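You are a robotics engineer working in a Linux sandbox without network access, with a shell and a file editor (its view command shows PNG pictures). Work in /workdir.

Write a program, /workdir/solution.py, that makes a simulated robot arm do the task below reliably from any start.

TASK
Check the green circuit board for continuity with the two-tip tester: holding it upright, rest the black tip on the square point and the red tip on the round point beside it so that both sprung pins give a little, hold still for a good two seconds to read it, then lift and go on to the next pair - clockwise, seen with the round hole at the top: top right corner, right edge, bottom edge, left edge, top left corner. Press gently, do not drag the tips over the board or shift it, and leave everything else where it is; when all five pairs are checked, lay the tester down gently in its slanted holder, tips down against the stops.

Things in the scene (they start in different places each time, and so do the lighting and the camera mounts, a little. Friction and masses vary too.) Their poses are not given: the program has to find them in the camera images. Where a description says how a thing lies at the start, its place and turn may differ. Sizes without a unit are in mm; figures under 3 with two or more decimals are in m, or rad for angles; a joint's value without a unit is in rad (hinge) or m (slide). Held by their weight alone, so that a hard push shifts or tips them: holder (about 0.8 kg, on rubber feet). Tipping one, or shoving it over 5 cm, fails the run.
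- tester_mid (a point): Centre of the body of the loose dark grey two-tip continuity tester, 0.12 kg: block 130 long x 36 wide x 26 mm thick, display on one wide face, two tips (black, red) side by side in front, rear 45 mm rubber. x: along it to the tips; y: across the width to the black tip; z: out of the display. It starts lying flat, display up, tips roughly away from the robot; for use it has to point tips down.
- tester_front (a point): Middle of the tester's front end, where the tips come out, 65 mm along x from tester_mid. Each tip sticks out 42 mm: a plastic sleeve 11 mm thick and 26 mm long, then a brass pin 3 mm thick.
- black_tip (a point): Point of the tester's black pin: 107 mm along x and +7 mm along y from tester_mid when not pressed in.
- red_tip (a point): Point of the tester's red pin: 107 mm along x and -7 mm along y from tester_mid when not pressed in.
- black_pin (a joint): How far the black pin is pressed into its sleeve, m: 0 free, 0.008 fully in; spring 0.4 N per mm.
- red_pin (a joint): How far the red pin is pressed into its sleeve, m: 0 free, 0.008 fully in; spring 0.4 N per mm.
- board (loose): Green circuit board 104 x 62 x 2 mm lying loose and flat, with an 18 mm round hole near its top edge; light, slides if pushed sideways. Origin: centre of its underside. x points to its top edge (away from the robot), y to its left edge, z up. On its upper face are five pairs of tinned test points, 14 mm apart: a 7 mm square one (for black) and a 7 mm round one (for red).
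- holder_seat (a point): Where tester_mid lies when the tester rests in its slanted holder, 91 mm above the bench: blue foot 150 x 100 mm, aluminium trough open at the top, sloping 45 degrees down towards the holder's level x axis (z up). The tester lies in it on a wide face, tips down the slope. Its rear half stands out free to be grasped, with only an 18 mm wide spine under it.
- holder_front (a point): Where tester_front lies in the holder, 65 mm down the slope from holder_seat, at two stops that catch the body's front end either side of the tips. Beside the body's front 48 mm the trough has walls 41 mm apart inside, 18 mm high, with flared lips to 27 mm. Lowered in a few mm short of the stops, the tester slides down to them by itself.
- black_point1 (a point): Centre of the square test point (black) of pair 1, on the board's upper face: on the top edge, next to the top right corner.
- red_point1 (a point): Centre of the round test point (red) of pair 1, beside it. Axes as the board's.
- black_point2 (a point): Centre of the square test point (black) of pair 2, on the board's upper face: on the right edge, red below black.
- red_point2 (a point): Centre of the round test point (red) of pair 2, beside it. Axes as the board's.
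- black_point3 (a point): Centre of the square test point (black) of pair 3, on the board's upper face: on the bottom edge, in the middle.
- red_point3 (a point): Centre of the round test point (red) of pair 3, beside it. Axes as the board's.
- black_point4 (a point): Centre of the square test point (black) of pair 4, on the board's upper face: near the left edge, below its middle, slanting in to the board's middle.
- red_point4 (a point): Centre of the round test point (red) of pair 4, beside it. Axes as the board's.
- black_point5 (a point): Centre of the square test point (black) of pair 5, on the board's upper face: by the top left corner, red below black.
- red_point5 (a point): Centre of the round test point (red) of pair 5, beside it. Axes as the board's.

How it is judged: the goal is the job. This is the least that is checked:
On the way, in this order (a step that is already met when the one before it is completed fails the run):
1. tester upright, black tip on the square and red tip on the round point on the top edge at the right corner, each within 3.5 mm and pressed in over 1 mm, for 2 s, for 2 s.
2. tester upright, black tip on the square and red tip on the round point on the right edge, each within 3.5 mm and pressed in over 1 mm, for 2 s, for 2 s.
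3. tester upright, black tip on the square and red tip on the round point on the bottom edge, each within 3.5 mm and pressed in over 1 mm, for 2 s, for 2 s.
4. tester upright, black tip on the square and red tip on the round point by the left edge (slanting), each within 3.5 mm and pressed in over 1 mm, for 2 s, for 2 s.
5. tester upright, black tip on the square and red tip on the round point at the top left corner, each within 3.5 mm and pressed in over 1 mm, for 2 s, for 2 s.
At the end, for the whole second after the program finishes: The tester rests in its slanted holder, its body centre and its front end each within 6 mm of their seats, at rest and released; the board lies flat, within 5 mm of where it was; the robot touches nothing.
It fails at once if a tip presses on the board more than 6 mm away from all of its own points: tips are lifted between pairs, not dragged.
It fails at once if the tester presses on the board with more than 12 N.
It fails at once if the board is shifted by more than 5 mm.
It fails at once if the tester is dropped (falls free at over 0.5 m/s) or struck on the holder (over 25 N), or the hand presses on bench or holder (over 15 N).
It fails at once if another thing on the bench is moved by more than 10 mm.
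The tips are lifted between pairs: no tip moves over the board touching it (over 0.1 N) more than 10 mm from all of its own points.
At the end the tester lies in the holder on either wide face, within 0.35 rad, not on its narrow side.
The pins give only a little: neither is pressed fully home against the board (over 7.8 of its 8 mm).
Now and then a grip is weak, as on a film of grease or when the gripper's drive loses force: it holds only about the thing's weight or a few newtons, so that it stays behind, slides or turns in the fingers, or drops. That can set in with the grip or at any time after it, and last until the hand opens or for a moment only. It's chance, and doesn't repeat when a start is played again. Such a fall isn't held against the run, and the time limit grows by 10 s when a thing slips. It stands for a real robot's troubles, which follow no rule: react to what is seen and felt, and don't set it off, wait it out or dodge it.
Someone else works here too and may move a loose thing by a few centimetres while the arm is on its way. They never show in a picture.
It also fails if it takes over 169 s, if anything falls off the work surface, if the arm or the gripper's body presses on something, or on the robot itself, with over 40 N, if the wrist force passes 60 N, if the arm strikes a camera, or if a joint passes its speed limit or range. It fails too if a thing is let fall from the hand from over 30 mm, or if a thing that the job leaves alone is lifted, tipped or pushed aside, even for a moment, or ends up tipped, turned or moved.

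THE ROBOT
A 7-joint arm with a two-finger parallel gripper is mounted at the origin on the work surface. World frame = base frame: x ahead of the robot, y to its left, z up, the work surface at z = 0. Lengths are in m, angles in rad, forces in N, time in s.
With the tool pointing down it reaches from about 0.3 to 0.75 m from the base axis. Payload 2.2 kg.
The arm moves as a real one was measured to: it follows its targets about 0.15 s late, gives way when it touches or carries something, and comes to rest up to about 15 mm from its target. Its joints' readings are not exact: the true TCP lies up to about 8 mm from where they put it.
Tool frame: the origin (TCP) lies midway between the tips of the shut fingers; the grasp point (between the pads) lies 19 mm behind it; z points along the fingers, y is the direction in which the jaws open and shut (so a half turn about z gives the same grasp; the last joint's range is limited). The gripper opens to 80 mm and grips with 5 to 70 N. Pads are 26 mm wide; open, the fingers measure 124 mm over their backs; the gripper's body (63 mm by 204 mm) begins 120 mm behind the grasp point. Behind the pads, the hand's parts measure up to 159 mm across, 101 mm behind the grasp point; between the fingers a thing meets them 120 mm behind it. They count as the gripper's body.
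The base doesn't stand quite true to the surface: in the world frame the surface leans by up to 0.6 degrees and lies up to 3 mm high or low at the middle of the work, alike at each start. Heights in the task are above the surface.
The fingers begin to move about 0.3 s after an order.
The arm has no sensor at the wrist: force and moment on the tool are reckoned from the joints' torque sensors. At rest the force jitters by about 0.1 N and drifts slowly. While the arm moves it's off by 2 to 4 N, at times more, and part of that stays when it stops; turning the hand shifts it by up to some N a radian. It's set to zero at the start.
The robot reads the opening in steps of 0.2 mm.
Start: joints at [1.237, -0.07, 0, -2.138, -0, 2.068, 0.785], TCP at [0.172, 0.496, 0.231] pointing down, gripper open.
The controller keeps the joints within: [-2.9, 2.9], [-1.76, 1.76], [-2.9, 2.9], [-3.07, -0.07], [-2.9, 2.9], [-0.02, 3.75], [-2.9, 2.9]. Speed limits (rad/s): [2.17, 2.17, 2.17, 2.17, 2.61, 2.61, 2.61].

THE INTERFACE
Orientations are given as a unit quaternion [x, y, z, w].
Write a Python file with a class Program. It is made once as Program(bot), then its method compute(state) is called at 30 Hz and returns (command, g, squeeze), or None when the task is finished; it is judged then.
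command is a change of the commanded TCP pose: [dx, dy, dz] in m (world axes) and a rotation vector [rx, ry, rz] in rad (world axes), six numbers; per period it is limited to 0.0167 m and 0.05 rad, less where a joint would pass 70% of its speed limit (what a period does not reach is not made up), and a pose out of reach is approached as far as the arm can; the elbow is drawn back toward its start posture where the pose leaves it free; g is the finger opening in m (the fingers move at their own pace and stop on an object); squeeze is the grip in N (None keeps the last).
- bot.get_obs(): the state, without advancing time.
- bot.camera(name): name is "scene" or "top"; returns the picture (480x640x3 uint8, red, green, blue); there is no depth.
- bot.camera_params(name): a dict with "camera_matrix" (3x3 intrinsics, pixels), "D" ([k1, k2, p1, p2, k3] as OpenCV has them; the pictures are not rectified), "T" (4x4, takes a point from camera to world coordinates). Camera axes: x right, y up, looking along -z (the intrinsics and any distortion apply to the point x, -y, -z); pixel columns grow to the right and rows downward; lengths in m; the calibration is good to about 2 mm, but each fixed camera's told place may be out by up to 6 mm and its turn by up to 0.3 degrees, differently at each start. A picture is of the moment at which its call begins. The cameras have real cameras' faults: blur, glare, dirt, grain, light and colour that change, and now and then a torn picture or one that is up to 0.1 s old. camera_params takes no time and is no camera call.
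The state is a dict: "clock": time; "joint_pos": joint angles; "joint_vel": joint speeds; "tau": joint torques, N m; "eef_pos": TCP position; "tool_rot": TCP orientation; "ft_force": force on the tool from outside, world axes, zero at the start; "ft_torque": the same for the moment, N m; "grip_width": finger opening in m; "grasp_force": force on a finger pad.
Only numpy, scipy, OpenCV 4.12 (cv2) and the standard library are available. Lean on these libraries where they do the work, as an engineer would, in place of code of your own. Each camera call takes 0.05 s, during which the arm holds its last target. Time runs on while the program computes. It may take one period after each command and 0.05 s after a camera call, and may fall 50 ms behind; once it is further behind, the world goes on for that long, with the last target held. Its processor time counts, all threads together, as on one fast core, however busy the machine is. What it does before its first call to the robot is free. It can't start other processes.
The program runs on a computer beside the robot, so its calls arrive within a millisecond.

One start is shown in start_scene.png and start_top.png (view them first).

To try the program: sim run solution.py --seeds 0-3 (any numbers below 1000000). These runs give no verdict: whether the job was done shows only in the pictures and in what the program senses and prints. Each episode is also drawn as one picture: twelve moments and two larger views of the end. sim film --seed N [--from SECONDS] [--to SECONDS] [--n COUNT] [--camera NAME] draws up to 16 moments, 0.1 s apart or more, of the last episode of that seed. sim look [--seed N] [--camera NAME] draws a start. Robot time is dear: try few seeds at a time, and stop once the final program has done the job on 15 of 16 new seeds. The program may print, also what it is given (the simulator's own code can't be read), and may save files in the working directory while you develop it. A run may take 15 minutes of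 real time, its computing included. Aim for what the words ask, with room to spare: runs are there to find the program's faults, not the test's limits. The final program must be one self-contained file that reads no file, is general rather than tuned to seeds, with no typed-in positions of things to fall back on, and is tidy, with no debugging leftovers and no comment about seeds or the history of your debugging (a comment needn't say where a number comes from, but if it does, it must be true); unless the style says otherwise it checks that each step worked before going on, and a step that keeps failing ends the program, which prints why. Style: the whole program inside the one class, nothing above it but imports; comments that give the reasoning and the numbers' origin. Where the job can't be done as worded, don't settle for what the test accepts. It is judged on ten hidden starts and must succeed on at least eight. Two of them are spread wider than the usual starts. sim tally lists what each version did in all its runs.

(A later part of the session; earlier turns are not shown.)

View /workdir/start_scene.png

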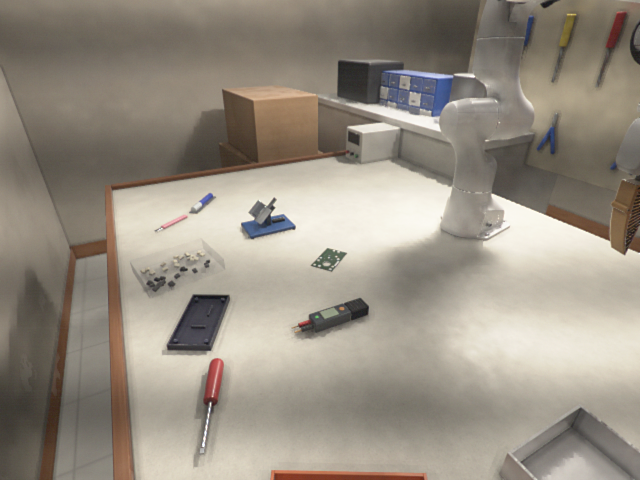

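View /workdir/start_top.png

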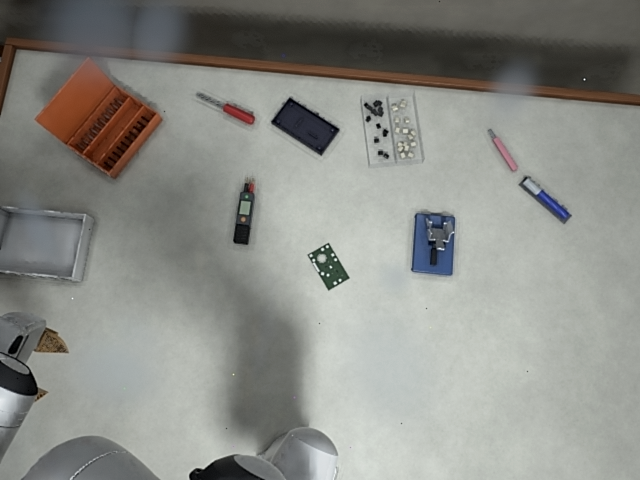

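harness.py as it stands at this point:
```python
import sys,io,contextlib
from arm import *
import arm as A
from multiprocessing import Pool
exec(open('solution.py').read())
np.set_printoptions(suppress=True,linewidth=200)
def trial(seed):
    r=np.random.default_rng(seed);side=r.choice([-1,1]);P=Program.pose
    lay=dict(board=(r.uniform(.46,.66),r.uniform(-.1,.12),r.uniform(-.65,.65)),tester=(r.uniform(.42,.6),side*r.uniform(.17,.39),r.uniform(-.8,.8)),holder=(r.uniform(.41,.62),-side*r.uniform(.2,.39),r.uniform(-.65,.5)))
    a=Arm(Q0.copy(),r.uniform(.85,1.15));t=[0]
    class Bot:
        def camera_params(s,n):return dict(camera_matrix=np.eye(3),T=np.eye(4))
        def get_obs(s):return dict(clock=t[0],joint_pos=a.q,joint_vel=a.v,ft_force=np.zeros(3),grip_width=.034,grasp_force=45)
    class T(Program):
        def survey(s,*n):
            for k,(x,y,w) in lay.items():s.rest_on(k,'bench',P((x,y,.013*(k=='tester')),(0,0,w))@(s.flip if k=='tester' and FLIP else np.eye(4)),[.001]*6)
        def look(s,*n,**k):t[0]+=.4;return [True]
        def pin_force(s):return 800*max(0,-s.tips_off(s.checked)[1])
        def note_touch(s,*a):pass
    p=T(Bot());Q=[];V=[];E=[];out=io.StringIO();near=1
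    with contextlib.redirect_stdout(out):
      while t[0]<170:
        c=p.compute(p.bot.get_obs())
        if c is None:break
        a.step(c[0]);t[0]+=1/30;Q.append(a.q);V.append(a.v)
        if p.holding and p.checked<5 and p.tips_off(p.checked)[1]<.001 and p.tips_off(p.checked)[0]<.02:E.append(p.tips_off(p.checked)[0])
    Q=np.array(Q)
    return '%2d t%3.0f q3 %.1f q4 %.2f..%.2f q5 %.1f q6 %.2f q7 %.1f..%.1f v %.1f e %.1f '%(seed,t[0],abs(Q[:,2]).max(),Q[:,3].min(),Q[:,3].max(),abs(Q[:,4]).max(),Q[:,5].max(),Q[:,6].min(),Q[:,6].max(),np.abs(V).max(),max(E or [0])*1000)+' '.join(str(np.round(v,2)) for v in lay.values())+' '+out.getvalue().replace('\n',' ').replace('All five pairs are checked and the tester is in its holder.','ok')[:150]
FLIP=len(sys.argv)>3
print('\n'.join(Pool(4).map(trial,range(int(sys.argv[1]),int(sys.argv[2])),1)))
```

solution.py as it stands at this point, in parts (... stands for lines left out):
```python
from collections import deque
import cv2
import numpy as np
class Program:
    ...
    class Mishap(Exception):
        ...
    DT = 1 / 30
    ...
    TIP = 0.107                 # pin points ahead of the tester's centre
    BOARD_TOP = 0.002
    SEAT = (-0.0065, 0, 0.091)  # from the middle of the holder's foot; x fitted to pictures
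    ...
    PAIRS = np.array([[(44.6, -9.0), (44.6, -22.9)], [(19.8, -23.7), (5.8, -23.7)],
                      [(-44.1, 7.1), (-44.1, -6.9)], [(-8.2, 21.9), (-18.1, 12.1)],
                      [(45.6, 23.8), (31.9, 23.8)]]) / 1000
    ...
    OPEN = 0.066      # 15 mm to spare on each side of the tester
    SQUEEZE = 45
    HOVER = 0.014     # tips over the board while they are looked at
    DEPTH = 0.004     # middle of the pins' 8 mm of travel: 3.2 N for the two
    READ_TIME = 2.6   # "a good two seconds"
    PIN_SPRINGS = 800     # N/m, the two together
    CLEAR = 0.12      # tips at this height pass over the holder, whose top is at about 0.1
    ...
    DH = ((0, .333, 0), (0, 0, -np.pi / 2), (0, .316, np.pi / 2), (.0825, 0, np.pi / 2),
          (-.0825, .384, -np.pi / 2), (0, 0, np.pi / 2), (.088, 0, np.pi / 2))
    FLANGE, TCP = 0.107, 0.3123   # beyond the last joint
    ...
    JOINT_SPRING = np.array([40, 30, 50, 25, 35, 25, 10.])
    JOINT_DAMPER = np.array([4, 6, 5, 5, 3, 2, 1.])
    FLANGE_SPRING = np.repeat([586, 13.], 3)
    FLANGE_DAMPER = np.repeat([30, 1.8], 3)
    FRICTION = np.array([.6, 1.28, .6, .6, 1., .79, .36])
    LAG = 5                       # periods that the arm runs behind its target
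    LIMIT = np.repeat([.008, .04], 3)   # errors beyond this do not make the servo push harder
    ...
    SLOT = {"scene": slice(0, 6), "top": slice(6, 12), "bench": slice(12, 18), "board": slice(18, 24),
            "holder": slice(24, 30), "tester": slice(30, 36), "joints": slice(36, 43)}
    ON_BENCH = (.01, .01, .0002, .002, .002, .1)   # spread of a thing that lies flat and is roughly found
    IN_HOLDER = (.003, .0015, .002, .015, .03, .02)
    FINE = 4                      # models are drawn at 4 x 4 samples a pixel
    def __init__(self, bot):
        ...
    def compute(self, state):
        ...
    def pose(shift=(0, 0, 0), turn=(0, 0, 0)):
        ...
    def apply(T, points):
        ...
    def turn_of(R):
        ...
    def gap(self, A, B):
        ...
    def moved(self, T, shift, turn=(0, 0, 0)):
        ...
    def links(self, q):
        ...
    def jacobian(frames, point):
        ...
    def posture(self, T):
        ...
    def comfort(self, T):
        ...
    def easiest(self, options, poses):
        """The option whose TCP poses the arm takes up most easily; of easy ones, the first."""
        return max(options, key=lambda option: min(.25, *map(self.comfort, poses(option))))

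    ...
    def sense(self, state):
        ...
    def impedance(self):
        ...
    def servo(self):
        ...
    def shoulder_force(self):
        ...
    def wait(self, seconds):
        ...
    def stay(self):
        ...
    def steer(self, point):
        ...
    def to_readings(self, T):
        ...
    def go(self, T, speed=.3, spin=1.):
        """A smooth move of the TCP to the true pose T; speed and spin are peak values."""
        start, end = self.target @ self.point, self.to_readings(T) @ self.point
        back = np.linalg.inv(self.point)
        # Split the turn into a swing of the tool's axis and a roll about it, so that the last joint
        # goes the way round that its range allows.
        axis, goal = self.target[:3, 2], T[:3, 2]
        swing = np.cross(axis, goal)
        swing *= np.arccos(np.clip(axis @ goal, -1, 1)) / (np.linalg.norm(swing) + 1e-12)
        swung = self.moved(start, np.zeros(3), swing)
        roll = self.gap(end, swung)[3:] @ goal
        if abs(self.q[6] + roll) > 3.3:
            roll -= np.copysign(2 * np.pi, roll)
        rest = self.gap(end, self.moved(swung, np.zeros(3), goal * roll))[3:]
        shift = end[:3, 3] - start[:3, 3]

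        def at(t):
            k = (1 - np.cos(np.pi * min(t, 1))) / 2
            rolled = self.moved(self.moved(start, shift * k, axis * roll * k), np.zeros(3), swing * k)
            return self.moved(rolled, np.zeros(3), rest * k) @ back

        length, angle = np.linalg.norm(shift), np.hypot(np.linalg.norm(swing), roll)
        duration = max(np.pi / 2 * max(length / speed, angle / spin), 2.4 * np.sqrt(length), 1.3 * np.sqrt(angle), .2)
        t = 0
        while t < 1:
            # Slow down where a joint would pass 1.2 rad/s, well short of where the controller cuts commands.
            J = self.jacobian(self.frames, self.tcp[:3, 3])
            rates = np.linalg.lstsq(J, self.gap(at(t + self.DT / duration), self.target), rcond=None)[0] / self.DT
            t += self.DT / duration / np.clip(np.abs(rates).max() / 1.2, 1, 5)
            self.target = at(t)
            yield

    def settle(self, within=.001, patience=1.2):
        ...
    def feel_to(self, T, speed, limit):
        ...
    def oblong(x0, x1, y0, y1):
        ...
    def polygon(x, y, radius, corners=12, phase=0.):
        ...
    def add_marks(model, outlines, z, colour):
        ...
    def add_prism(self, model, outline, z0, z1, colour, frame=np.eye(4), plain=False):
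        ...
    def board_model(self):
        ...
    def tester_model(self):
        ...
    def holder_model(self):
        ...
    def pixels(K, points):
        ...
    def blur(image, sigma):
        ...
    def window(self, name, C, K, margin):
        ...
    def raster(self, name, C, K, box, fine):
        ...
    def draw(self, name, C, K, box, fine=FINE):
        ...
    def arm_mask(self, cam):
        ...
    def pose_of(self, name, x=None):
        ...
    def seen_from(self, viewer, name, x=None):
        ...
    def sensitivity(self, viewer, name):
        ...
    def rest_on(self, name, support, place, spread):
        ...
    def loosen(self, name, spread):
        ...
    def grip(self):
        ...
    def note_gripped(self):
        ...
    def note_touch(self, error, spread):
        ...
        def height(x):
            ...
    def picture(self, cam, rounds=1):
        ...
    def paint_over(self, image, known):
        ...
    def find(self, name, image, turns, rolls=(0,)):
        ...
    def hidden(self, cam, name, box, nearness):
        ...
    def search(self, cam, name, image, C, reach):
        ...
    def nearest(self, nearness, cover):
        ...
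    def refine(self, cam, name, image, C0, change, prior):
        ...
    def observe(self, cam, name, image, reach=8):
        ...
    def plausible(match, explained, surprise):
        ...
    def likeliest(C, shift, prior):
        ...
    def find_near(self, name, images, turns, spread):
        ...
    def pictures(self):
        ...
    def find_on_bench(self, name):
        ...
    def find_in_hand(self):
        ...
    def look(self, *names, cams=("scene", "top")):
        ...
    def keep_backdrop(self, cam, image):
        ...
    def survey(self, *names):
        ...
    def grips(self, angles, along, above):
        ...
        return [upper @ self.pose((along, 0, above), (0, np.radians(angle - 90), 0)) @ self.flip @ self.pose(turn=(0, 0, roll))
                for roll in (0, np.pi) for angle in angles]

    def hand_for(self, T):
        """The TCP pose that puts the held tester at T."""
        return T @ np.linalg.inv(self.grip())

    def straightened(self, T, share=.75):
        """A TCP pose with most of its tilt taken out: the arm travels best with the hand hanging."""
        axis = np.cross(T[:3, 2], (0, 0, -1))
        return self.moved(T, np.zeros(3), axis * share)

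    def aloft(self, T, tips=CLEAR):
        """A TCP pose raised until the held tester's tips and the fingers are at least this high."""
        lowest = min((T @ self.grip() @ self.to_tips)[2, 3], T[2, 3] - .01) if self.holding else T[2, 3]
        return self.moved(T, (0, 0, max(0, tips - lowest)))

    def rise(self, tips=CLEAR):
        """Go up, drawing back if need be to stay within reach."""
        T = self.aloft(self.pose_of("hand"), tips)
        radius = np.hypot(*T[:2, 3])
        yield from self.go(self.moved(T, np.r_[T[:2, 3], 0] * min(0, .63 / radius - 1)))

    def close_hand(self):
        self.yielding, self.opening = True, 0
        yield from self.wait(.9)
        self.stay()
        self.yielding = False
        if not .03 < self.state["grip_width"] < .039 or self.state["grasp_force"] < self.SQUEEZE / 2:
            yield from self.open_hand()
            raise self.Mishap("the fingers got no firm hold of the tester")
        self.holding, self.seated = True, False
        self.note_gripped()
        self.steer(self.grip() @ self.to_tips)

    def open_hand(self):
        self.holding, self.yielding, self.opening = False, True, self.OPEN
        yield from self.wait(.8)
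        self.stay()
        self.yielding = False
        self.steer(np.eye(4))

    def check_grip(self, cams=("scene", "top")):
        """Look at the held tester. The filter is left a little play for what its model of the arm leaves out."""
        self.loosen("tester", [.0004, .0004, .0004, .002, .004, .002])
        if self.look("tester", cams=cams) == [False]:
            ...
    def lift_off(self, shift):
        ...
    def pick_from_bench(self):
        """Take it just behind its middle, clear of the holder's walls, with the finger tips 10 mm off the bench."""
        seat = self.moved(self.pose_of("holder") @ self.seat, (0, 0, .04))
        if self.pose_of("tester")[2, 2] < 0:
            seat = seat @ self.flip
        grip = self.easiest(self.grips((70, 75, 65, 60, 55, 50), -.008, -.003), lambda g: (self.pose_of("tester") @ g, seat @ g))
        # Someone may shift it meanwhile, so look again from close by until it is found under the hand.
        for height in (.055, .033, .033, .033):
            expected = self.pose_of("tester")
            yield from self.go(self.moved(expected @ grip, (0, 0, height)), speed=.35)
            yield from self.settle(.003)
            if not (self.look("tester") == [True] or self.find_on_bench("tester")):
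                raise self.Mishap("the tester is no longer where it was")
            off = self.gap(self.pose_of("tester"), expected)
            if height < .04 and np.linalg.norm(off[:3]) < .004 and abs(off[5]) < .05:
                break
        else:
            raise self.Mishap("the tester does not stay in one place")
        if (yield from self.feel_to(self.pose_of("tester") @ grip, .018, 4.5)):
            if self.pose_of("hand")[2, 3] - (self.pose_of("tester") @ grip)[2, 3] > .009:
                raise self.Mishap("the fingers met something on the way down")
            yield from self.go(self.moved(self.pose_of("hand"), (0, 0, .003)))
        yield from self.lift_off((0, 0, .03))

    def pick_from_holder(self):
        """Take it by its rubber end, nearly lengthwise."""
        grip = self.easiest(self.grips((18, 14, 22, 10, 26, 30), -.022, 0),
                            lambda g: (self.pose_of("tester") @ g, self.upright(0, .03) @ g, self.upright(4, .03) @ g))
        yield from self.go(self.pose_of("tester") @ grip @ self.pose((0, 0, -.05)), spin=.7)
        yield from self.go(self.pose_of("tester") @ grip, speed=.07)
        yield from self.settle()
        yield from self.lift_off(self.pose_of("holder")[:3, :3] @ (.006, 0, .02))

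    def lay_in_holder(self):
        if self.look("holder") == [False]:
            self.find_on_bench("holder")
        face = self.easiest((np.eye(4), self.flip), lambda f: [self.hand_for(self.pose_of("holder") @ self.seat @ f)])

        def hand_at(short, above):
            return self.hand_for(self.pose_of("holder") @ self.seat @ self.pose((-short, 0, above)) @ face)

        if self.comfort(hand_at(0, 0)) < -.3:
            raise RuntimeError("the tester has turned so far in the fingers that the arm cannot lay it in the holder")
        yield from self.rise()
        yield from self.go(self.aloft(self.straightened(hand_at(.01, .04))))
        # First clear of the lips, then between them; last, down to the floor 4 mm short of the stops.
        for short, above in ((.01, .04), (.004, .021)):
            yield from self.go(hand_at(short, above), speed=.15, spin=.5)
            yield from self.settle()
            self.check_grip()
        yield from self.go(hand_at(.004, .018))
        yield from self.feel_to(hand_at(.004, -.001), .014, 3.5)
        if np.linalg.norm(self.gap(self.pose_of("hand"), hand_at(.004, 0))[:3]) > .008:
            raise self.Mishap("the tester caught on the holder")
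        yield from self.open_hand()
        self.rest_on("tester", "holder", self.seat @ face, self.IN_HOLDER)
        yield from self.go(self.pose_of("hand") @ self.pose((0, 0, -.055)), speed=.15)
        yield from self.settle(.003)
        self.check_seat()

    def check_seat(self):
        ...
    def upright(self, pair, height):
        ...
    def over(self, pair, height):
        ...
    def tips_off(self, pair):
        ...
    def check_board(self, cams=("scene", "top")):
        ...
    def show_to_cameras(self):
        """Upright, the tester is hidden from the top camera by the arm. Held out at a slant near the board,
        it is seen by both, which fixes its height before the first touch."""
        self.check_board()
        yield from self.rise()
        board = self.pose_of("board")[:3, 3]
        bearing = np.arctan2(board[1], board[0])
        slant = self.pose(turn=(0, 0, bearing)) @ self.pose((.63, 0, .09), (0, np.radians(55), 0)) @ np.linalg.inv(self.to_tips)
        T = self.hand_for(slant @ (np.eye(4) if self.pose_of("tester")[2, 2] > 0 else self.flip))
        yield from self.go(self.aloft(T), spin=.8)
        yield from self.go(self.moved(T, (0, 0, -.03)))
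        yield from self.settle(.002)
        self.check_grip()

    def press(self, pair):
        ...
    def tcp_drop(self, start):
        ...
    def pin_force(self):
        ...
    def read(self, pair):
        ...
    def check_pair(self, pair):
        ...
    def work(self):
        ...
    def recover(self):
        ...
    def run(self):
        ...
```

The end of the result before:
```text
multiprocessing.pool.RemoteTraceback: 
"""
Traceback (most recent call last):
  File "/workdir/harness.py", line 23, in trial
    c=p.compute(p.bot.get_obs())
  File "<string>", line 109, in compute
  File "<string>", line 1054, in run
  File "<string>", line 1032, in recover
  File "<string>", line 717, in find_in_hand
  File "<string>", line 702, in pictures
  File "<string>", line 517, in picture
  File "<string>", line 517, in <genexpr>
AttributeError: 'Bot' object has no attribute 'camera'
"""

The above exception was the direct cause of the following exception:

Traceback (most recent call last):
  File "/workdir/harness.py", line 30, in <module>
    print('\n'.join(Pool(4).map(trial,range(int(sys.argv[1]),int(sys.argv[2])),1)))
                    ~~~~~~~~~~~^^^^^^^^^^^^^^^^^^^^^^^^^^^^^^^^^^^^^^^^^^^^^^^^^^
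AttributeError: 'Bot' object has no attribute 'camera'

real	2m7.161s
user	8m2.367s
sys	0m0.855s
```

```bash
cd /workdir; wc -l solution.py; grep -c "def " solution.py; sed -i 's/        def note_touch(s,\*a):pass/&\n        def recover(s):raise RuntimeError("x")/' harness.py; export OMP_NUM_THREADS=1 OPENBLAS_NUM_THREADS=1; time python3 harness.py 0 32
```

```text
1060 solution.py
90
 0 t 94 q3 0.3 q4 -2.46..-1.12 q5 0.7 q6 2.78 q7 -0.9..2.5 v 1.4 e 3.4 [ 0.51 -0.09 -0.63] [0.57 0.37 0.17] [ 0.56 -0.3   0.43] ok 
 1 t 24 q3 2.0 q4 -2.98..-1.68 q5 1.3 q6 2.73 q7 -0.5..2.6 v 1.7 e 0.0 [ 0.65 -0.07  0.58] [ 0.48 -0.26  0.52] [ 0.5   0.3  -0.62] At 24 s: the tester caught on the holder. Stopped after 0 of 5 pairs: x 
 2 t 93 q3 0.5 q4 -2.76..-1.72 q5 0.7 q6 2.78 q7 -0.6..2.6 v 1.2 e 3.5 [ 0.52  0.08 -0.53] [ 0.53  0.33 -0.5 ] [ 0.42 -0.25  0.11] ok 
 3 t100 q3 1.1 q4 -2.88..-1.35 q5 1.9 q6 2.82 q7 -2.6..1.9 v 1.2 e 2.2 [0.51 0.08 0.11] [ 0.44  0.27 -0.03] [ 0.44 -0.34 -0.52] ok 
 4 t 96 q3 0.5 q4 -2.49..-1.37 q5 0.7 q6 2.98 q7 -0.4..2.6 v 1.2 e 4.4 [ 0.56  0.11 -0.54] [0.53 0.25 0.48] [ 0.45 -0.37 -0.02] ok 
 5 t 95 q3 0.7 q4 -2.70..-1.26 q5 0.9 q6 2.90 q7 -1.2..2.4 v 1.4 e 2.4 [ 0.62  0.01 -0.28] [ 0.43  0.25 -0.15] [ 0.42 -0.21  0.5 ] ok 
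 6 t 97 q3 1.0 q4 -2.84..-1.52 q5 0.9 q6 2.73 q7 -0.7..2.6 v 2.1 e 1.3 [ 0.53 -0.02 -0.16] [ 0.6  -0.31  0.28] [ 0.48  0.33 -0.51] ok 
 7 t 23 q3 1.8 q4 -2.48..-1.31 q5 2.9 q6 3.62 q7 -0.4..2.9 v 1.5 e 0.0 [ 0.64  0.07 -0.36] [ 0.47  0.36 -0.79] [ 0.58 -0.35 -0.11] At 23 s: the tester caught on the holder. Stopped after 0 of 5 pairs: x 
 8 t 99 q3 1.9 q4 -2.93..-1.09 q5 1.7 q6 3.72 q7 -2.9..1.8 v 1.7 e 1.5 [ 0.66 -0.03  0.38] [ 0.58  0.26 -0.1 ] [ 0.49 -0.22 -0.1 ] At 99 s: the tester caught on the holder. Stopped after 5 of 5 pairs: x 
 9 t 25 q3 2.1 q4 -2.94..-0.59 q5 2.1 q6 2.67 q7 -0.6..1.7 v 2.4 e 0.0 [0.52 0.03 0.36] [ 0.55 -0.37  0.58] [ 0.6   0.21 -0.15] At 25 s: the tester caught on the holder. Stopped after 0 of 5 pairs: x 
10 t 24 q3 1.5 q4 -2.65..-0.37 q5 2.9 q6 3.03 q7 -2.9..0.9 v 1.8 e 0.0 [ 0.5   0.08 -0.46] [0.51 0.2  0.3 ] [ 0.59 -0.28  0.45] At 24 s: the tester caught on the holder. Stopped after 0 of 5 pairs: x 
11 t 97 q3 0.7 q4 -2.97..-1.34 q5 0.7 q6 2.97 q7 0.5..2.6 v 1.2 e 3.6 [ 0.56  0.03 -0.61] [ 0.45 -0.37 -0.69] [0.44 0.38 0.07] ok 
12 t 95 q3 0.7 q4 -2.61..-1.21 q5 1.0 q6 3.05 q7 -1.3..2.5 v 1.4 e 0.7 [ 0.65 -0.06 -0.42] [0.48 0.22 0.27] [ 0.43 -0.37  0.34] ok 
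13 t105 q3 1.2 q4 -3.01..-0.57 q5 2.9 q6 3.75 q7 -2.9..2.6 v 3.0 e 18.2 [ 0.63  0.08 -0.31] [0.43 0.38 0.18] [ 0.41 -0.37  0.48] At 105 s: the tips will not sit properly on pair 1. Stopped after 0 of 5 pairs: x 
14 t 96 q3 1.3 q4 -2.91..-1.06 q5 1.0 q6 2.85 q7 -0.9..2.0 v 3.5 e 3.4 [0.53 0.05 0.47] [ 0.54 -0.29  0.42] [0.56 0.29 0.01] ok 
15 t139 q3 0.8 q4 -2.97..-0.09 q5 2.9 q6 3.02 q7 -2.9..2.3 v 6.2 e 19.3 [ 0.62 -0.02 -0.59] [0.52 0.2  0.35] [ 0.48 -0.29  0.47] At 139 s: the tips will not sit properly on pair 1. Stopped after 0 of 5 pairs: x 
16 t 22 q3 2.1 q4 -2.85..-1.20 q5 2.1 q6 3.73 q7 -2.4..0.9 v 6.3 e 0.0 [ 0.55 -0.08 -0.2 ] [0.53 0.17 0.6 ] [ 0.59 -0.21  0.27] At 22 s: the tester caught on the holder. Stopped after 0 of 5 pairs: x 
17 t 99 q3 0.8 q4 -2.74..-1.34 q5 1.6 q6 2.86 q7 -2.4..2.1 v 1.2 e 1.7 [ 0.49  0.02 -0.17] [ 0.46  0.25 -0.11] [ 0.54 -0.34 -0.63] ok 
18 t106 q3 1.1 q4 -2.84..-0.07 q5 2.9 q6 3.20 q7 -2.9..2.9 v 4.4 e 19.3 [ 0.6  -0.04 -0.54] [0.59 0.29 0.23] [ 0.53 -0.29 -0.51] At 106 s: the tips will not sit properly on pair 1. Stopped after 0 of 5 pairs: x 
19 t100 q3 1.1 q4 -2.94..-0.34 q5 2.9 q6 3.74 q7 -2.9..2.7 v 2.8 e 20.0 [ 0.65 -0.04 -0.57] [0.48 0.33 0.45] [ 0.52 -0.26  0.4 ] At 100 s: the tips will not sit properly on pair 1. Stopped after 0 of 5 pairs: x 
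20 t 23 q3 1.4 q4 -2.51..-1.94 q5 2.9 q6 3.15 q7 -0.5..2.9 v 1.5 e 0.0 [ 0.55 -0.07  0.03] [ 0.49  0.19 -0.64] [ 0.62 -0.33 -0.13] At 23 s: the tester caught on the holder. Stopped after 0 of 5 pairs: x 
21 t 98 q3 0.9 q4 -2.89..-1.32 q5 0.7 q6 2.75 q7 -0.3..2.6 v 1.8 e 3.0 [ 0.58  0.06 -0.53] [ 0.53 -0.39 -0.12] [0.43 0.38 0.13] ok 
22 t 23 q3 1.6 q4 -2.64..-2.14 q5 2.9 q6 3.29 q7 -0.1..2.0 v 2.8 e 0.0 [ 0.5  -0.08  0.2 ] [0.5  0.39 0.56] [ 0.59 -0.21 -0.01] At 23 s: the tester caught on the holder. Stopped after 0 of 5 pairs: x 
23 t104 q3 1.3 q4 -2.84..-1.33 q5 0.9 q6 2.86 q7 -2.9..2.5 v 3.4 e 3.0 [ 0.59 -0.07 -0.5 ] [ 0.54 -0.36 -0.48] [ 0.46  0.34 -0.11] ok 
24 t 24 q3 2.1 q4 -2.92..-1.45 q5 1.6 q6 2.66 q7 -0.6..1.9 v 2.8 e 0.0 [0.54 0.03 0.01] [ 0.52 -0.3   0.6 ] [0.43 0.34 0.29] At 24 s: the tester caught on the holder. Stopped after 0 of 5 pairs: x 
25 t 34 q3 1.4 q4 -3.02..-0.09 q5 2.9 q6 3.74 q7 0.7..2.9 v 6.4 e 0.0 [ 0.46 -0.05 -0.17] [0.42 0.21 0.79] [ 0.58 -0.22 -0.39] At 34 s: the tester caught on the holder. Stopped after 0 of 5 pairs: x 
26 t 92 q3 0.4 q4 -2.61..-1.41 q5 0.5 q6 2.88 q7 0.5..1.6 v 1.1 e 2.1 [ 0.51 -0.09  0.28] [0.57 0.29 0.21] [ 0.45 -0.31 -0.45] ok 
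27 t 97 q3 0.5 q4 -2.75..-1.25 q5 0.6 q6 2.81 q7 0.8..2.0 v 1.3 e 2.3 [ 0.52 -0.07 -0.23] [ 0.59 -0.34 -0.78] [0.45 0.26 0.43] ok 
28 t 26 q3 2.2 q4 -2.85..-2.07 q5 2.9 q6 3.72 q7 -1.6..0.9 v 3.9 e 0.0 [ 0.64  0.07 -0.61] [0.43 0.24 0.6 ] [ 0.61 -0.3   0.25] At 26 s: the tester caught on the holder. Stopped after 0 of 5 pairs: x 
29 t 99 q3 0.9 q4 -2.84..-1.07 q5 2.0 q6 2.81 q7 -2.5..2.2 v 1.4 e 3.7 [ 0.56  0.01 -0.31] [ 0.44  0.17 -0.17] [ 0.49 -0.2  -0.38] ok 
30 t 97 q3 0.7 q4 -2.84..-1.51 q5 0.9 q6 2.86 q7 0.1..2.2 v 1.4 e 1.4 [ 0.55 -0.08  0.12] [ 0.56 -0.36 -0.28] [0.43 0.28 0.03] ok 
31 t 95 q3 0.4 q4 -2.48..-1.13 q5 0.6 q6 2.78 q7 -0.0..2.3 v 1.1 e 2.3 [ 0.47  0.05 -0.04] [ 0.54  0.18 -0.72] [ 0.45 -0.39 -0.3 ] ok 

real	2m9.061s
user	8m7.135s
sys	0m0.458s
```

```bash
cd /workdir; cat > edlib.py <<'E'
class Ed:
    def __init__(e,f): e.f=f;e.s=open(f).read()
    def rep(e,a,b):
        assert e.s.count(a)==1,(e.s.count(a),a)
        e.s=e.s.replace(a,b)
    def span(e,a,b,new):
        i=e.s.index(a);j=e.s.index(b,i) if b else len(e.s);e.s=e.s[:i]+new+e.s[j:]
    def save(e): open(e.f,'w').write(e.s)
E
cat > ed.py <<'E'
from edlib import *
e=Ed('solution.py')
e.rep("min(.25, *map","min(.45, *map")
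e.rep('''            rolled = self.moved(self.moved(start, shift * k, axis * roll * k), np.zeros(3), swing * k)
''','''            place = (first + (last - first) * k) if straight else first * (last / first) ** k
            shifted = (place.real - first.real, place.imag - first.imag, shift[2] * k)
            rolled = self.moved(self.moved(start, shifted, axis * roll * k), np.zeros(3), swing * k)
''')
e.rep('''        shift = end[:3, 3] - start[:3, 3]
''','''        # Long moves go round the base in an arc; a straight line would cramp the arm.
        shift = end[:3, 3] - start[:3, 3]
        first, last = complex(*start[:2, 3]), complex(*end[:2, 3])
        straight = abs(last - first) < .15
''')
e.span("    def straightened","    def aloft",'''    def hanging(self, T):
        """A TCP pose with any outward tilt taken out, and half of any other."""
        outward = np.r_[T[:2, 3], 0] / np.hypot(*T[:2, 3])
        axis = (T[:3, 2] - max(0, T[:3, 2] @ outward) * outward) * (.5, .5, 1)
        swing = np.cross(T[:3, 2], axis / np.linalg.norm(axis))
        return self.moved(T, np.zeros(3), swing * np.arcsin(np.linalg.norm(swing)) / (np.linalg.norm(swing) + 1e-12))

''')
e.span("    def rise","    def close_hand",'''    def rise(self, tips=CLEAR):
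        """Go up, drawing back if need be to stay within reach."""
        T = self.aloft(self.pose_of("hand"), tips)
        while self.comfort(T) < .08 and np.hypot(*T[:2, 3]) > .56:
            T = self.moved(T, np.r_[T[:2, 3], 0] * -.04)
        yield from self.go(T)

    def travel(self, T):
        """Cross the bench to a pose above T. A hand tilted outwards has its wrist nearly straight, and a
        swing of the elbow then flips it. So the hand hangs on the way, and the elbow is given time to
        come upright again before a tilt that leaves little room."""
        if self.q[5] > 2.65:
            yield from self.go(self.aloft(self.hanging(self.pose_of("hand"))), spin=.7)
        above = self.aloft(self.hanging(T))
        while self.comfort(above) < .08 and np.hypot(*above[:2, 3]) > .56:
            above = self.moved(above, np.r_[above[:2, 3], 0] * -.04)
        yield from self.go(above, speed=.35)
        allowed = np.clip(self.comfort(T), .1, .5)
        for _ in range(round(4 / self.DT)):
            if abs(self.q[2]) < allowed:
                break
            yield

''')
e.rep("self.grips((70, 75, 65, 60, 55, 50)","self.grips((75, 80, 70, 85, 65, 60, 55, 50)")
e.rep('''        # Someone may shift''','''        yield from self.travel(self.pose_of("tester") @ grip)
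        # Someone may shift''')
e.rep("(0, 0, height)), speed=.35)","(0, 0, height)), spin=.6)")
e.rep("self.grips((18, 14, 22, 10, 26, 30)","self.grips((20, 25, 15, 30, 10, 35, 40)")
e.rep('''        yield from self.go(self.aloft(self.straightened(hand_at(.01, .04))))
''','''        yield from self.travel(hand_at(.01, .04))
''')
e.span('''        slant = self.pose(turn''','''        yield from self.settle(.002)
        self.check_grip()''','''        T = self.pose(turn=(0, 0, bearing)) @ self.pose((.59, 0, .1), (0, np.radians(-20), 0)) @ self.flip
        if self.grip()[0, 0] < 0:   # the hand has it the other way round
            T = T @ self.pose(turn=(0, 0, np.pi))
        yield from self.travel(T)
        yield from self.go(self.aloft(T, .06), spin=.6)
''')
e.save()
e=Ed('harness.py')
e.rep("E.append(p.tips_off(p.checked)[0])","E.append((p.tips_off(p.checked)[0],p.target[2,3]>p.path[0][2,3]+1e-5))")
e.rep("e %.1f '","e %.1f %.1f '");e.rep("max(E or [0])*1000","max([x for x,u in E if not u] or [0])*1000,max([x for x,u in E if u] or [0])*1000")
e.rep("        def note_touch","        def easiest(s,o,f):\n            r=Program.easiest(s,o,f);print([i for i,x in enumerate(o) if x is r][0],np.round([s.comfort(x) for x in f(r)],2)) if len(o)>2 or r is o[1] else 0;return r\n        def note_touch")
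e.save()
E
python3 ed.py; export OMP_NUM_THREADS=1 OPENBLAS_NUM_THREADS=1; time python3 harness.py 0 32
```

```text
 0 t 30 q3 1.6 q4 -2.41..-1.67 q5 1.8 q6 3.72 q7 -2.9..1.4 v 1.6 e 0.0 0.0 [ 0.51 -0.09 -0.63] [0.57 0.37 0.17] [ 0.56 -0.3   0.43] 0 [0.33 0.27] 1 [0.45] At 30 s: the tester caught on the holder. Stopped after 0 of 5 pairs: x 
 1 t103 q3 0.6 q4 -2.52..-1.03 q5 1.2 q6 2.73 q7 -1.4..2.8 v 1.4 e 0.7 3.1 [ 0.65 -0.07  0.58] [ 0.48 -0.26  0.52] [ 0.5   0.3  -0.62] 5 [0.5  0.53] 2 [0.05 0.16 0.3 ] 1 [0.62] ok 
 2 t109 q3 1.3 q4 -2.92..-1.71 q5 1.4 q6 3.15 q7 -2.9..2.2 v 1.6 e 1.2 3.0 [ 0.52  0.08 -0.53] [ 0.53  0.33 -0.5 ] [ 0.42 -0.25  0.11] 0 [0.49 0.52] 11 [0.39 0.54 0.64] 1 [0.65] At 109 s: the tester caught on the holder. Stopped after 5 of 5 pairs: x 
 3 t 36 q3 1.0 q4 -2.88..-1.15 q5 2.9 q6 3.74 q7 -1.5..2.9 v 2.4 e 0.0 0.0 [0.51 0.08 0.11] [ 0.44  0.27 -0.03] [ 0.44 -0.34 -0.52] 14 [0.33 0.33] 1 [0.33] At 36 s: the tester caught on the holder. Stopped after 0 of 5 pairs: x 
 4 t116 q3 0.6 q4 -2.61..-0.90 q5 2.0 q6 2.97 q7 -2.9..1.0 v 1.8 e 1.0 3.7 [ 0.56  0.11 -0.54] [0.53 0.25 0.48] [ 0.45 -0.37 -0.02] 1 [0.27 0.31] 1 [0.57] 4 [0.4  0.61 0.44] At 116 s: the tester caught on the holder. Stopped after 5 of 5 pairs: x 
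 5 t139 q3 1.4 q4 -2.92..-0.11 q5 1.4 q6 3.05 q7 -2.9..1.9 v 2.4 e 4.3 5.6 [ 0.62  0.01 -0.28] [ 0.43  0.25 -0.15] [ 0.42 -0.21  0.5 ] 3 [0.34 0.54] 11 [0.64 0.32 0.46] At 139 s: the tester caught on the holder. Stopped after 5 of 5 pairs: x 
 6 t102 q3 0.4 q4 -2.41..-1.66 q5 1.5 q6 2.78 q7 -2.4..1.9 v 1.5 e 0.6 0.8 [ 0.53 -0.02 -0.16] [ 0.6  -0.31  0.28] [ 0.48  0.33 -0.51] 7 [0.48 0.57] 11 [0.66 0.49 0.6 ] ok 
 7 t 26 q3 0.9 q4 -2.87..-2.00 q5 2.9 q6 2.64 q7 -0.6..2.9 v 1.4 e 0.0 0.0 [ 0.64  0.07 -0.36] [ 0.47  0.36 -0.79] [ 0.58 -0.35 -0.11] 12 [0.56 0.08] 1 [0.47] At 26 s: the tester caught on the holder. Stopped after 0 of 5 pairs: x 
 8 t 35 q3 1.4 q4 -2.65..-0.38 q5 1.3 q6 3.71 q7 0.1..1.5 v 2.7 e 0.0 0.0 [ 0.66 -0.03  0.38] [ 0.58  0.26 -0.1 ] [ 0.49 -0.22 -0.1 ] 1 [0.4  0.35] 1 [0.68] At 35 s: the tester caught on the holder. Stopped after 0 of 5 pairs: x 
 9 t102 q3 0.5 q4 -2.63..-1.49 q5 2.2 q6 2.77 q7 -1.4..1.8 v 1.4 e 0.6 2.4 [0.52 0.03 0.36] [ 0.55 -0.37  0.58] [ 0.6   0.21 -0.15] 7 [0.51 0.47] 1 [0.37 0.35 0.55] 1 [0.76] ok 
10 t170 q3 2.9 q4 -2.77..-0.09 q5 2.9 q6 3.73 q7 -2.9..0.9 v 3.5 e 0.0 0.0 [ 0.5   0.08 -0.46] [0.51 0.2  0.3 ] [ 0.59 -0.28  0.45] 1 [0.22 0.17] 9 [0.59 0.52 0.68] 
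11 t149 q3 0.6 q4 -2.61..-0.98 q5 2.3 q6 3.13 q7 -2.9..2.7 v 2.3 e 8.4 18.7 [ 0.56  0.03 -0.61] [ 0.45 -0.37 -0.69] [0.44 0.38 0.07] 1 [0.27 0.3 ] 1 [0.57] 0 [0.37 0.51 0.4 ] At 149 s: the tester caught on the holder. Stopped after 5 of 5 pairs: x 
12 t111 q3 0.4 q4 -2.62..-1.04 q5 2.0 q6 2.96 q7 -2.9..1.3 v 1.9 e 0.7 2.7 [ 0.65 -0.06 -0.42] [0.48 0.22 0.27] [ 0.43 -0.37  0.34] 3 [0.35 0.39] 1 [0.42] 4 [0.69 0.48 0.32] At 111 s: the tester caught on the holder. Stopped after 5 of 5 pairs: x 
13 t121 q3 1.8 q4 -3.08..-0.35 q5 2.9 q6 3.37 q7 -2.9..2.9 v 5.4 e 20.0 18.9 [ 0.63  0.08 -0.31] [0.43 0.38 0.18] [ 0.41 -0.37  0.48] 3 [0.43 0.47] 11 [0.67 0.3  0.44] At 121 s: the tips will not sit properly on pair 1. Stopped after 0 of 5 pairs: x 
14 t102 q3 0.5 q4 -2.65..-1.41 q5 2.3 q6 2.77 q7 -1.5..1.7 v 1.4 e 1.0 3.4 [0.53 0.05 0.47] [ 0.54 -0.29  0.42] [0.56 0.29 0.01] 7 [0.59 0.48] 1 [0.36 0.32 0.51] 1 [0.76] ok 
15 t110 q3 0.4 q4 -2.53..-1.09 q5 1.8 q6 2.80 q7 -2.9..1.2 v 1.5 e 2.1 4.1 [ 0.62 -0.02 -0.59] [0.52 0.2  0.35] [ 0.48 -0.29  0.47] 3 [0.38 0.4 ] 1 [0.44] 4 [0.67 0.54 0.35] At 110 s: the tester caught on the holder. Stopped after 5 of 5 pairs: x 
16 t142 q3 1.2 q4 -2.76..-0.32 q5 2.4 q6 3.14 q7 -2.9..2.9 v 2.5 e 13.9 12.0 [ 0.55 -0.08 -0.2 ] [0.53 0.17 0.6 ] [ 0.59 -0.21  0.27] 7 [0.26 0.49] 11 [0.36 0.45 0.56] 1 [0.5] At 142 s: the tester caught on the holder. Stopped after 5 of 5 pairs: x 
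17 t102 q3 0.4 q4 -2.64..-1.51 q5 1.9 q6 2.79 q7 -2.4..2.1 v 1.6 e 0.5 2.0 [ 0.49  0.02 -0.17] [ 0.46  0.25 -0.11] [ 0.54 -0.34 -0.63] 15 [0.44 0.47] 3 [0.39 0.36 0.66] ok 
18 t 28 q3 0.6 q4 -2.49..-0.65 q5 2.4 q6 3.75 q7 -0.4..2.1 v 4.0 e 0.0 0.0 [ 0.6  -0.04 -0.54] [0.59 0.29 0.23] [ 0.53 -0.29 -0.51] 0 [0.26 0.21] 1 [0.71] At 28 s: the tester caught on the holder. Stopped after 0 of 5 pairs: x 
19 t155 q3 1.3 q4 -2.77..-0.62 q5 1.7 q6 3.09 q7 -2.9..2.9 v 2.7 e 11.1 9.8 [ 0.65 -0.04 -0.57] [0.48 0.33 0.45] [ 0.52 -0.26  0.4 ] 3 [0.41 0.3 ] 11 [0.56 0.28 0.43] At 155 s: the tester caught on the holder. Stopped after 5 of 5 pairs: x 
20 t 35 q3 1.4 q4 -2.94..-0.59 q5 2.9 q6 3.74 q7 -1.0..2.9 v 5.4 e 0.0 0.0 [ 0.55 -0.07  0.03] [ 0.49  0.19 -0.64] [ 0.62 -0.33 -0.13] 13 [0.48 0.13] 1 [0.49] At 35 s: the tester caught on the holder. Stopped after 0 of 5 pairs: x 
21 t 38 q3 0.7 q4 -2.52..-0.55 q5 2.9 q6 3.73 q7 -1.7..0.8 v 3.9 e 0.0 0.0 [ 0.58  0.06 -0.53] [ 0.53 -0.39 -0.12] [0.43 0.38 0.13] 0 [0.33 0.35] 1 [0.62] At 38 s: the tester caught on the holder. Stopped after 0 of 5 pairs: x 
22 t170 q3 2.4 q4 -3.07..-0.10 q5 2.9 q6 3.73 q7 -2.9..2.9 v 3.4 e 19.4 16.1 [ 0.5  -0.08  0.2 ] [0.5  0.39 0.56] [ 0.59 -0.21 -0.01] 0 [0.2  0.18] 1 [0.65] 6 [0.6  0.16 0.67] 
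23 t 32 q3 1.4 q4 -2.54..-0.09 q5 2.9 q6 3.65 q7 -1.1..1.7 v 2.1 e 0.0 0.0 [ 0.59 -0.07 -0.5 ] [ 0.54 -0.36 -0.48] [ 0.46  0.34 -0.11] 1 [0.37 0.35] 1 [0.55] At 32 s: the tester caught on the holder. Stopped after 0 of 5 pairs: x 
24 t106 q3 0.5 q4 -2.94..-1.34 q5 2.4 q6 2.85 q7 -1.3..2.0 v 1.3 e 0.6 2.9 [0.54 0.03 0.01] [ 0.52 -0.3   0.6 ] [0.43 0.34 0.29] 4 [0.54 0.48] 1 [0.26 0.29 0.56] 1 [0.88] ok 
25 t 96 q3 0.6 q4 -2.87..-1.64 q5 2.5 q6 3.05 q7 -2.0..1.9 v 2.5 e 1.1 2.9 [ 0.46 -0.05 -0.17] [0.42 0.21 0.79] [ 0.58 -0.22 -0.39] 7 [0.36 0.5 ] 3 [0.37 0.41 0.67] ok 
26 t103 q3 0.3 q4 -2.61..-1.22 q5 0.5 q6 2.79 q7 -2.5..1.6 v 1.2 e 0.9 2.1 [ 0.51 -0.09  0.28] [0.57 0.29 0.21] [ 0.45 -0.31 -0.45] 9 [0.37 0.33] 3 [0.32 0.32 0.51] ok 
27 t113 q3 1.8 q4 -3.07..-0.09 q5 2.9 q6 3.05 q7 -2.9..2.9 v 3.2 e 19.9 19.7 [ 0.52 -0.07 -0.23] [ 0.59 -0.34 -0.78] [0.45 0.26 0.43] 1 [0.44 0.37] 1 [0.73] 1 [0.15 0.2  0.54] At 113 s: the tips will not sit properly on pair 1. Stopped after 0 of 5 pairs: x 
28 t114 q3 0.4 q4 -2.82..-0.85 q5 2.2 q6 3.21 q7 -2.9..1.2 v 4.1 e 1.6 3.6 [ 0.64  0.07 -0.61] [0.43 0.24 0.6 ] [ 0.61 -0.3   0.25] 4 [-0.35  0.22] 1 [0.54] 4 [0.46 0.51 0.3 ] At 114 s: the tester caught on the holder. Stopped after 5 of 5 pairs: x 
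29 t102 q3 0.5 q4 -2.81..-1.08 q5 2.1 q6 2.80 q7 -2.4..2.2 v 1.6 e 0.6 3.7 [ 0.56  0.01 -0.31] [ 0.44  0.17 -0.17] [ 0.49 -0.2  -0.38] 15 [0.43 0.43] 3 [0.3  0.18 0.59] ok 
30 t 34 q3 1.4 q4 -2.60..-0.44 q5 1.5 q6 3.70 q7 0.3..1.2 v 2.6 e 0.0 0.0 [ 0.55 -0.08  0.12] [ 0.56 -0.36 -0.28] [0.43 0.28 0.03] 1 [0.42 0.43] 1 [0.64] At 34 s: the tester caught on the holder. Stopped after 0 of 5 pairs: x 
31 t 38 q3 1.3 q4 -2.62..-0.09 q5 2.9 q6 3.11 q7 0.8..2.9 v 5.3 e 0.0 0.0 [ 0.47  0.05 -0.04] [ 0.54  0.18 -0.72] [ 0.45 -0.39 -0.3 ] 0 [0.43 0.29] 1 [0.66] At 38 s: the tester caught on the holder. Stopped after 0 of 5 pairs: x 

real	2m33.563s
user	9m41.638s
sys	0m0.582s
```

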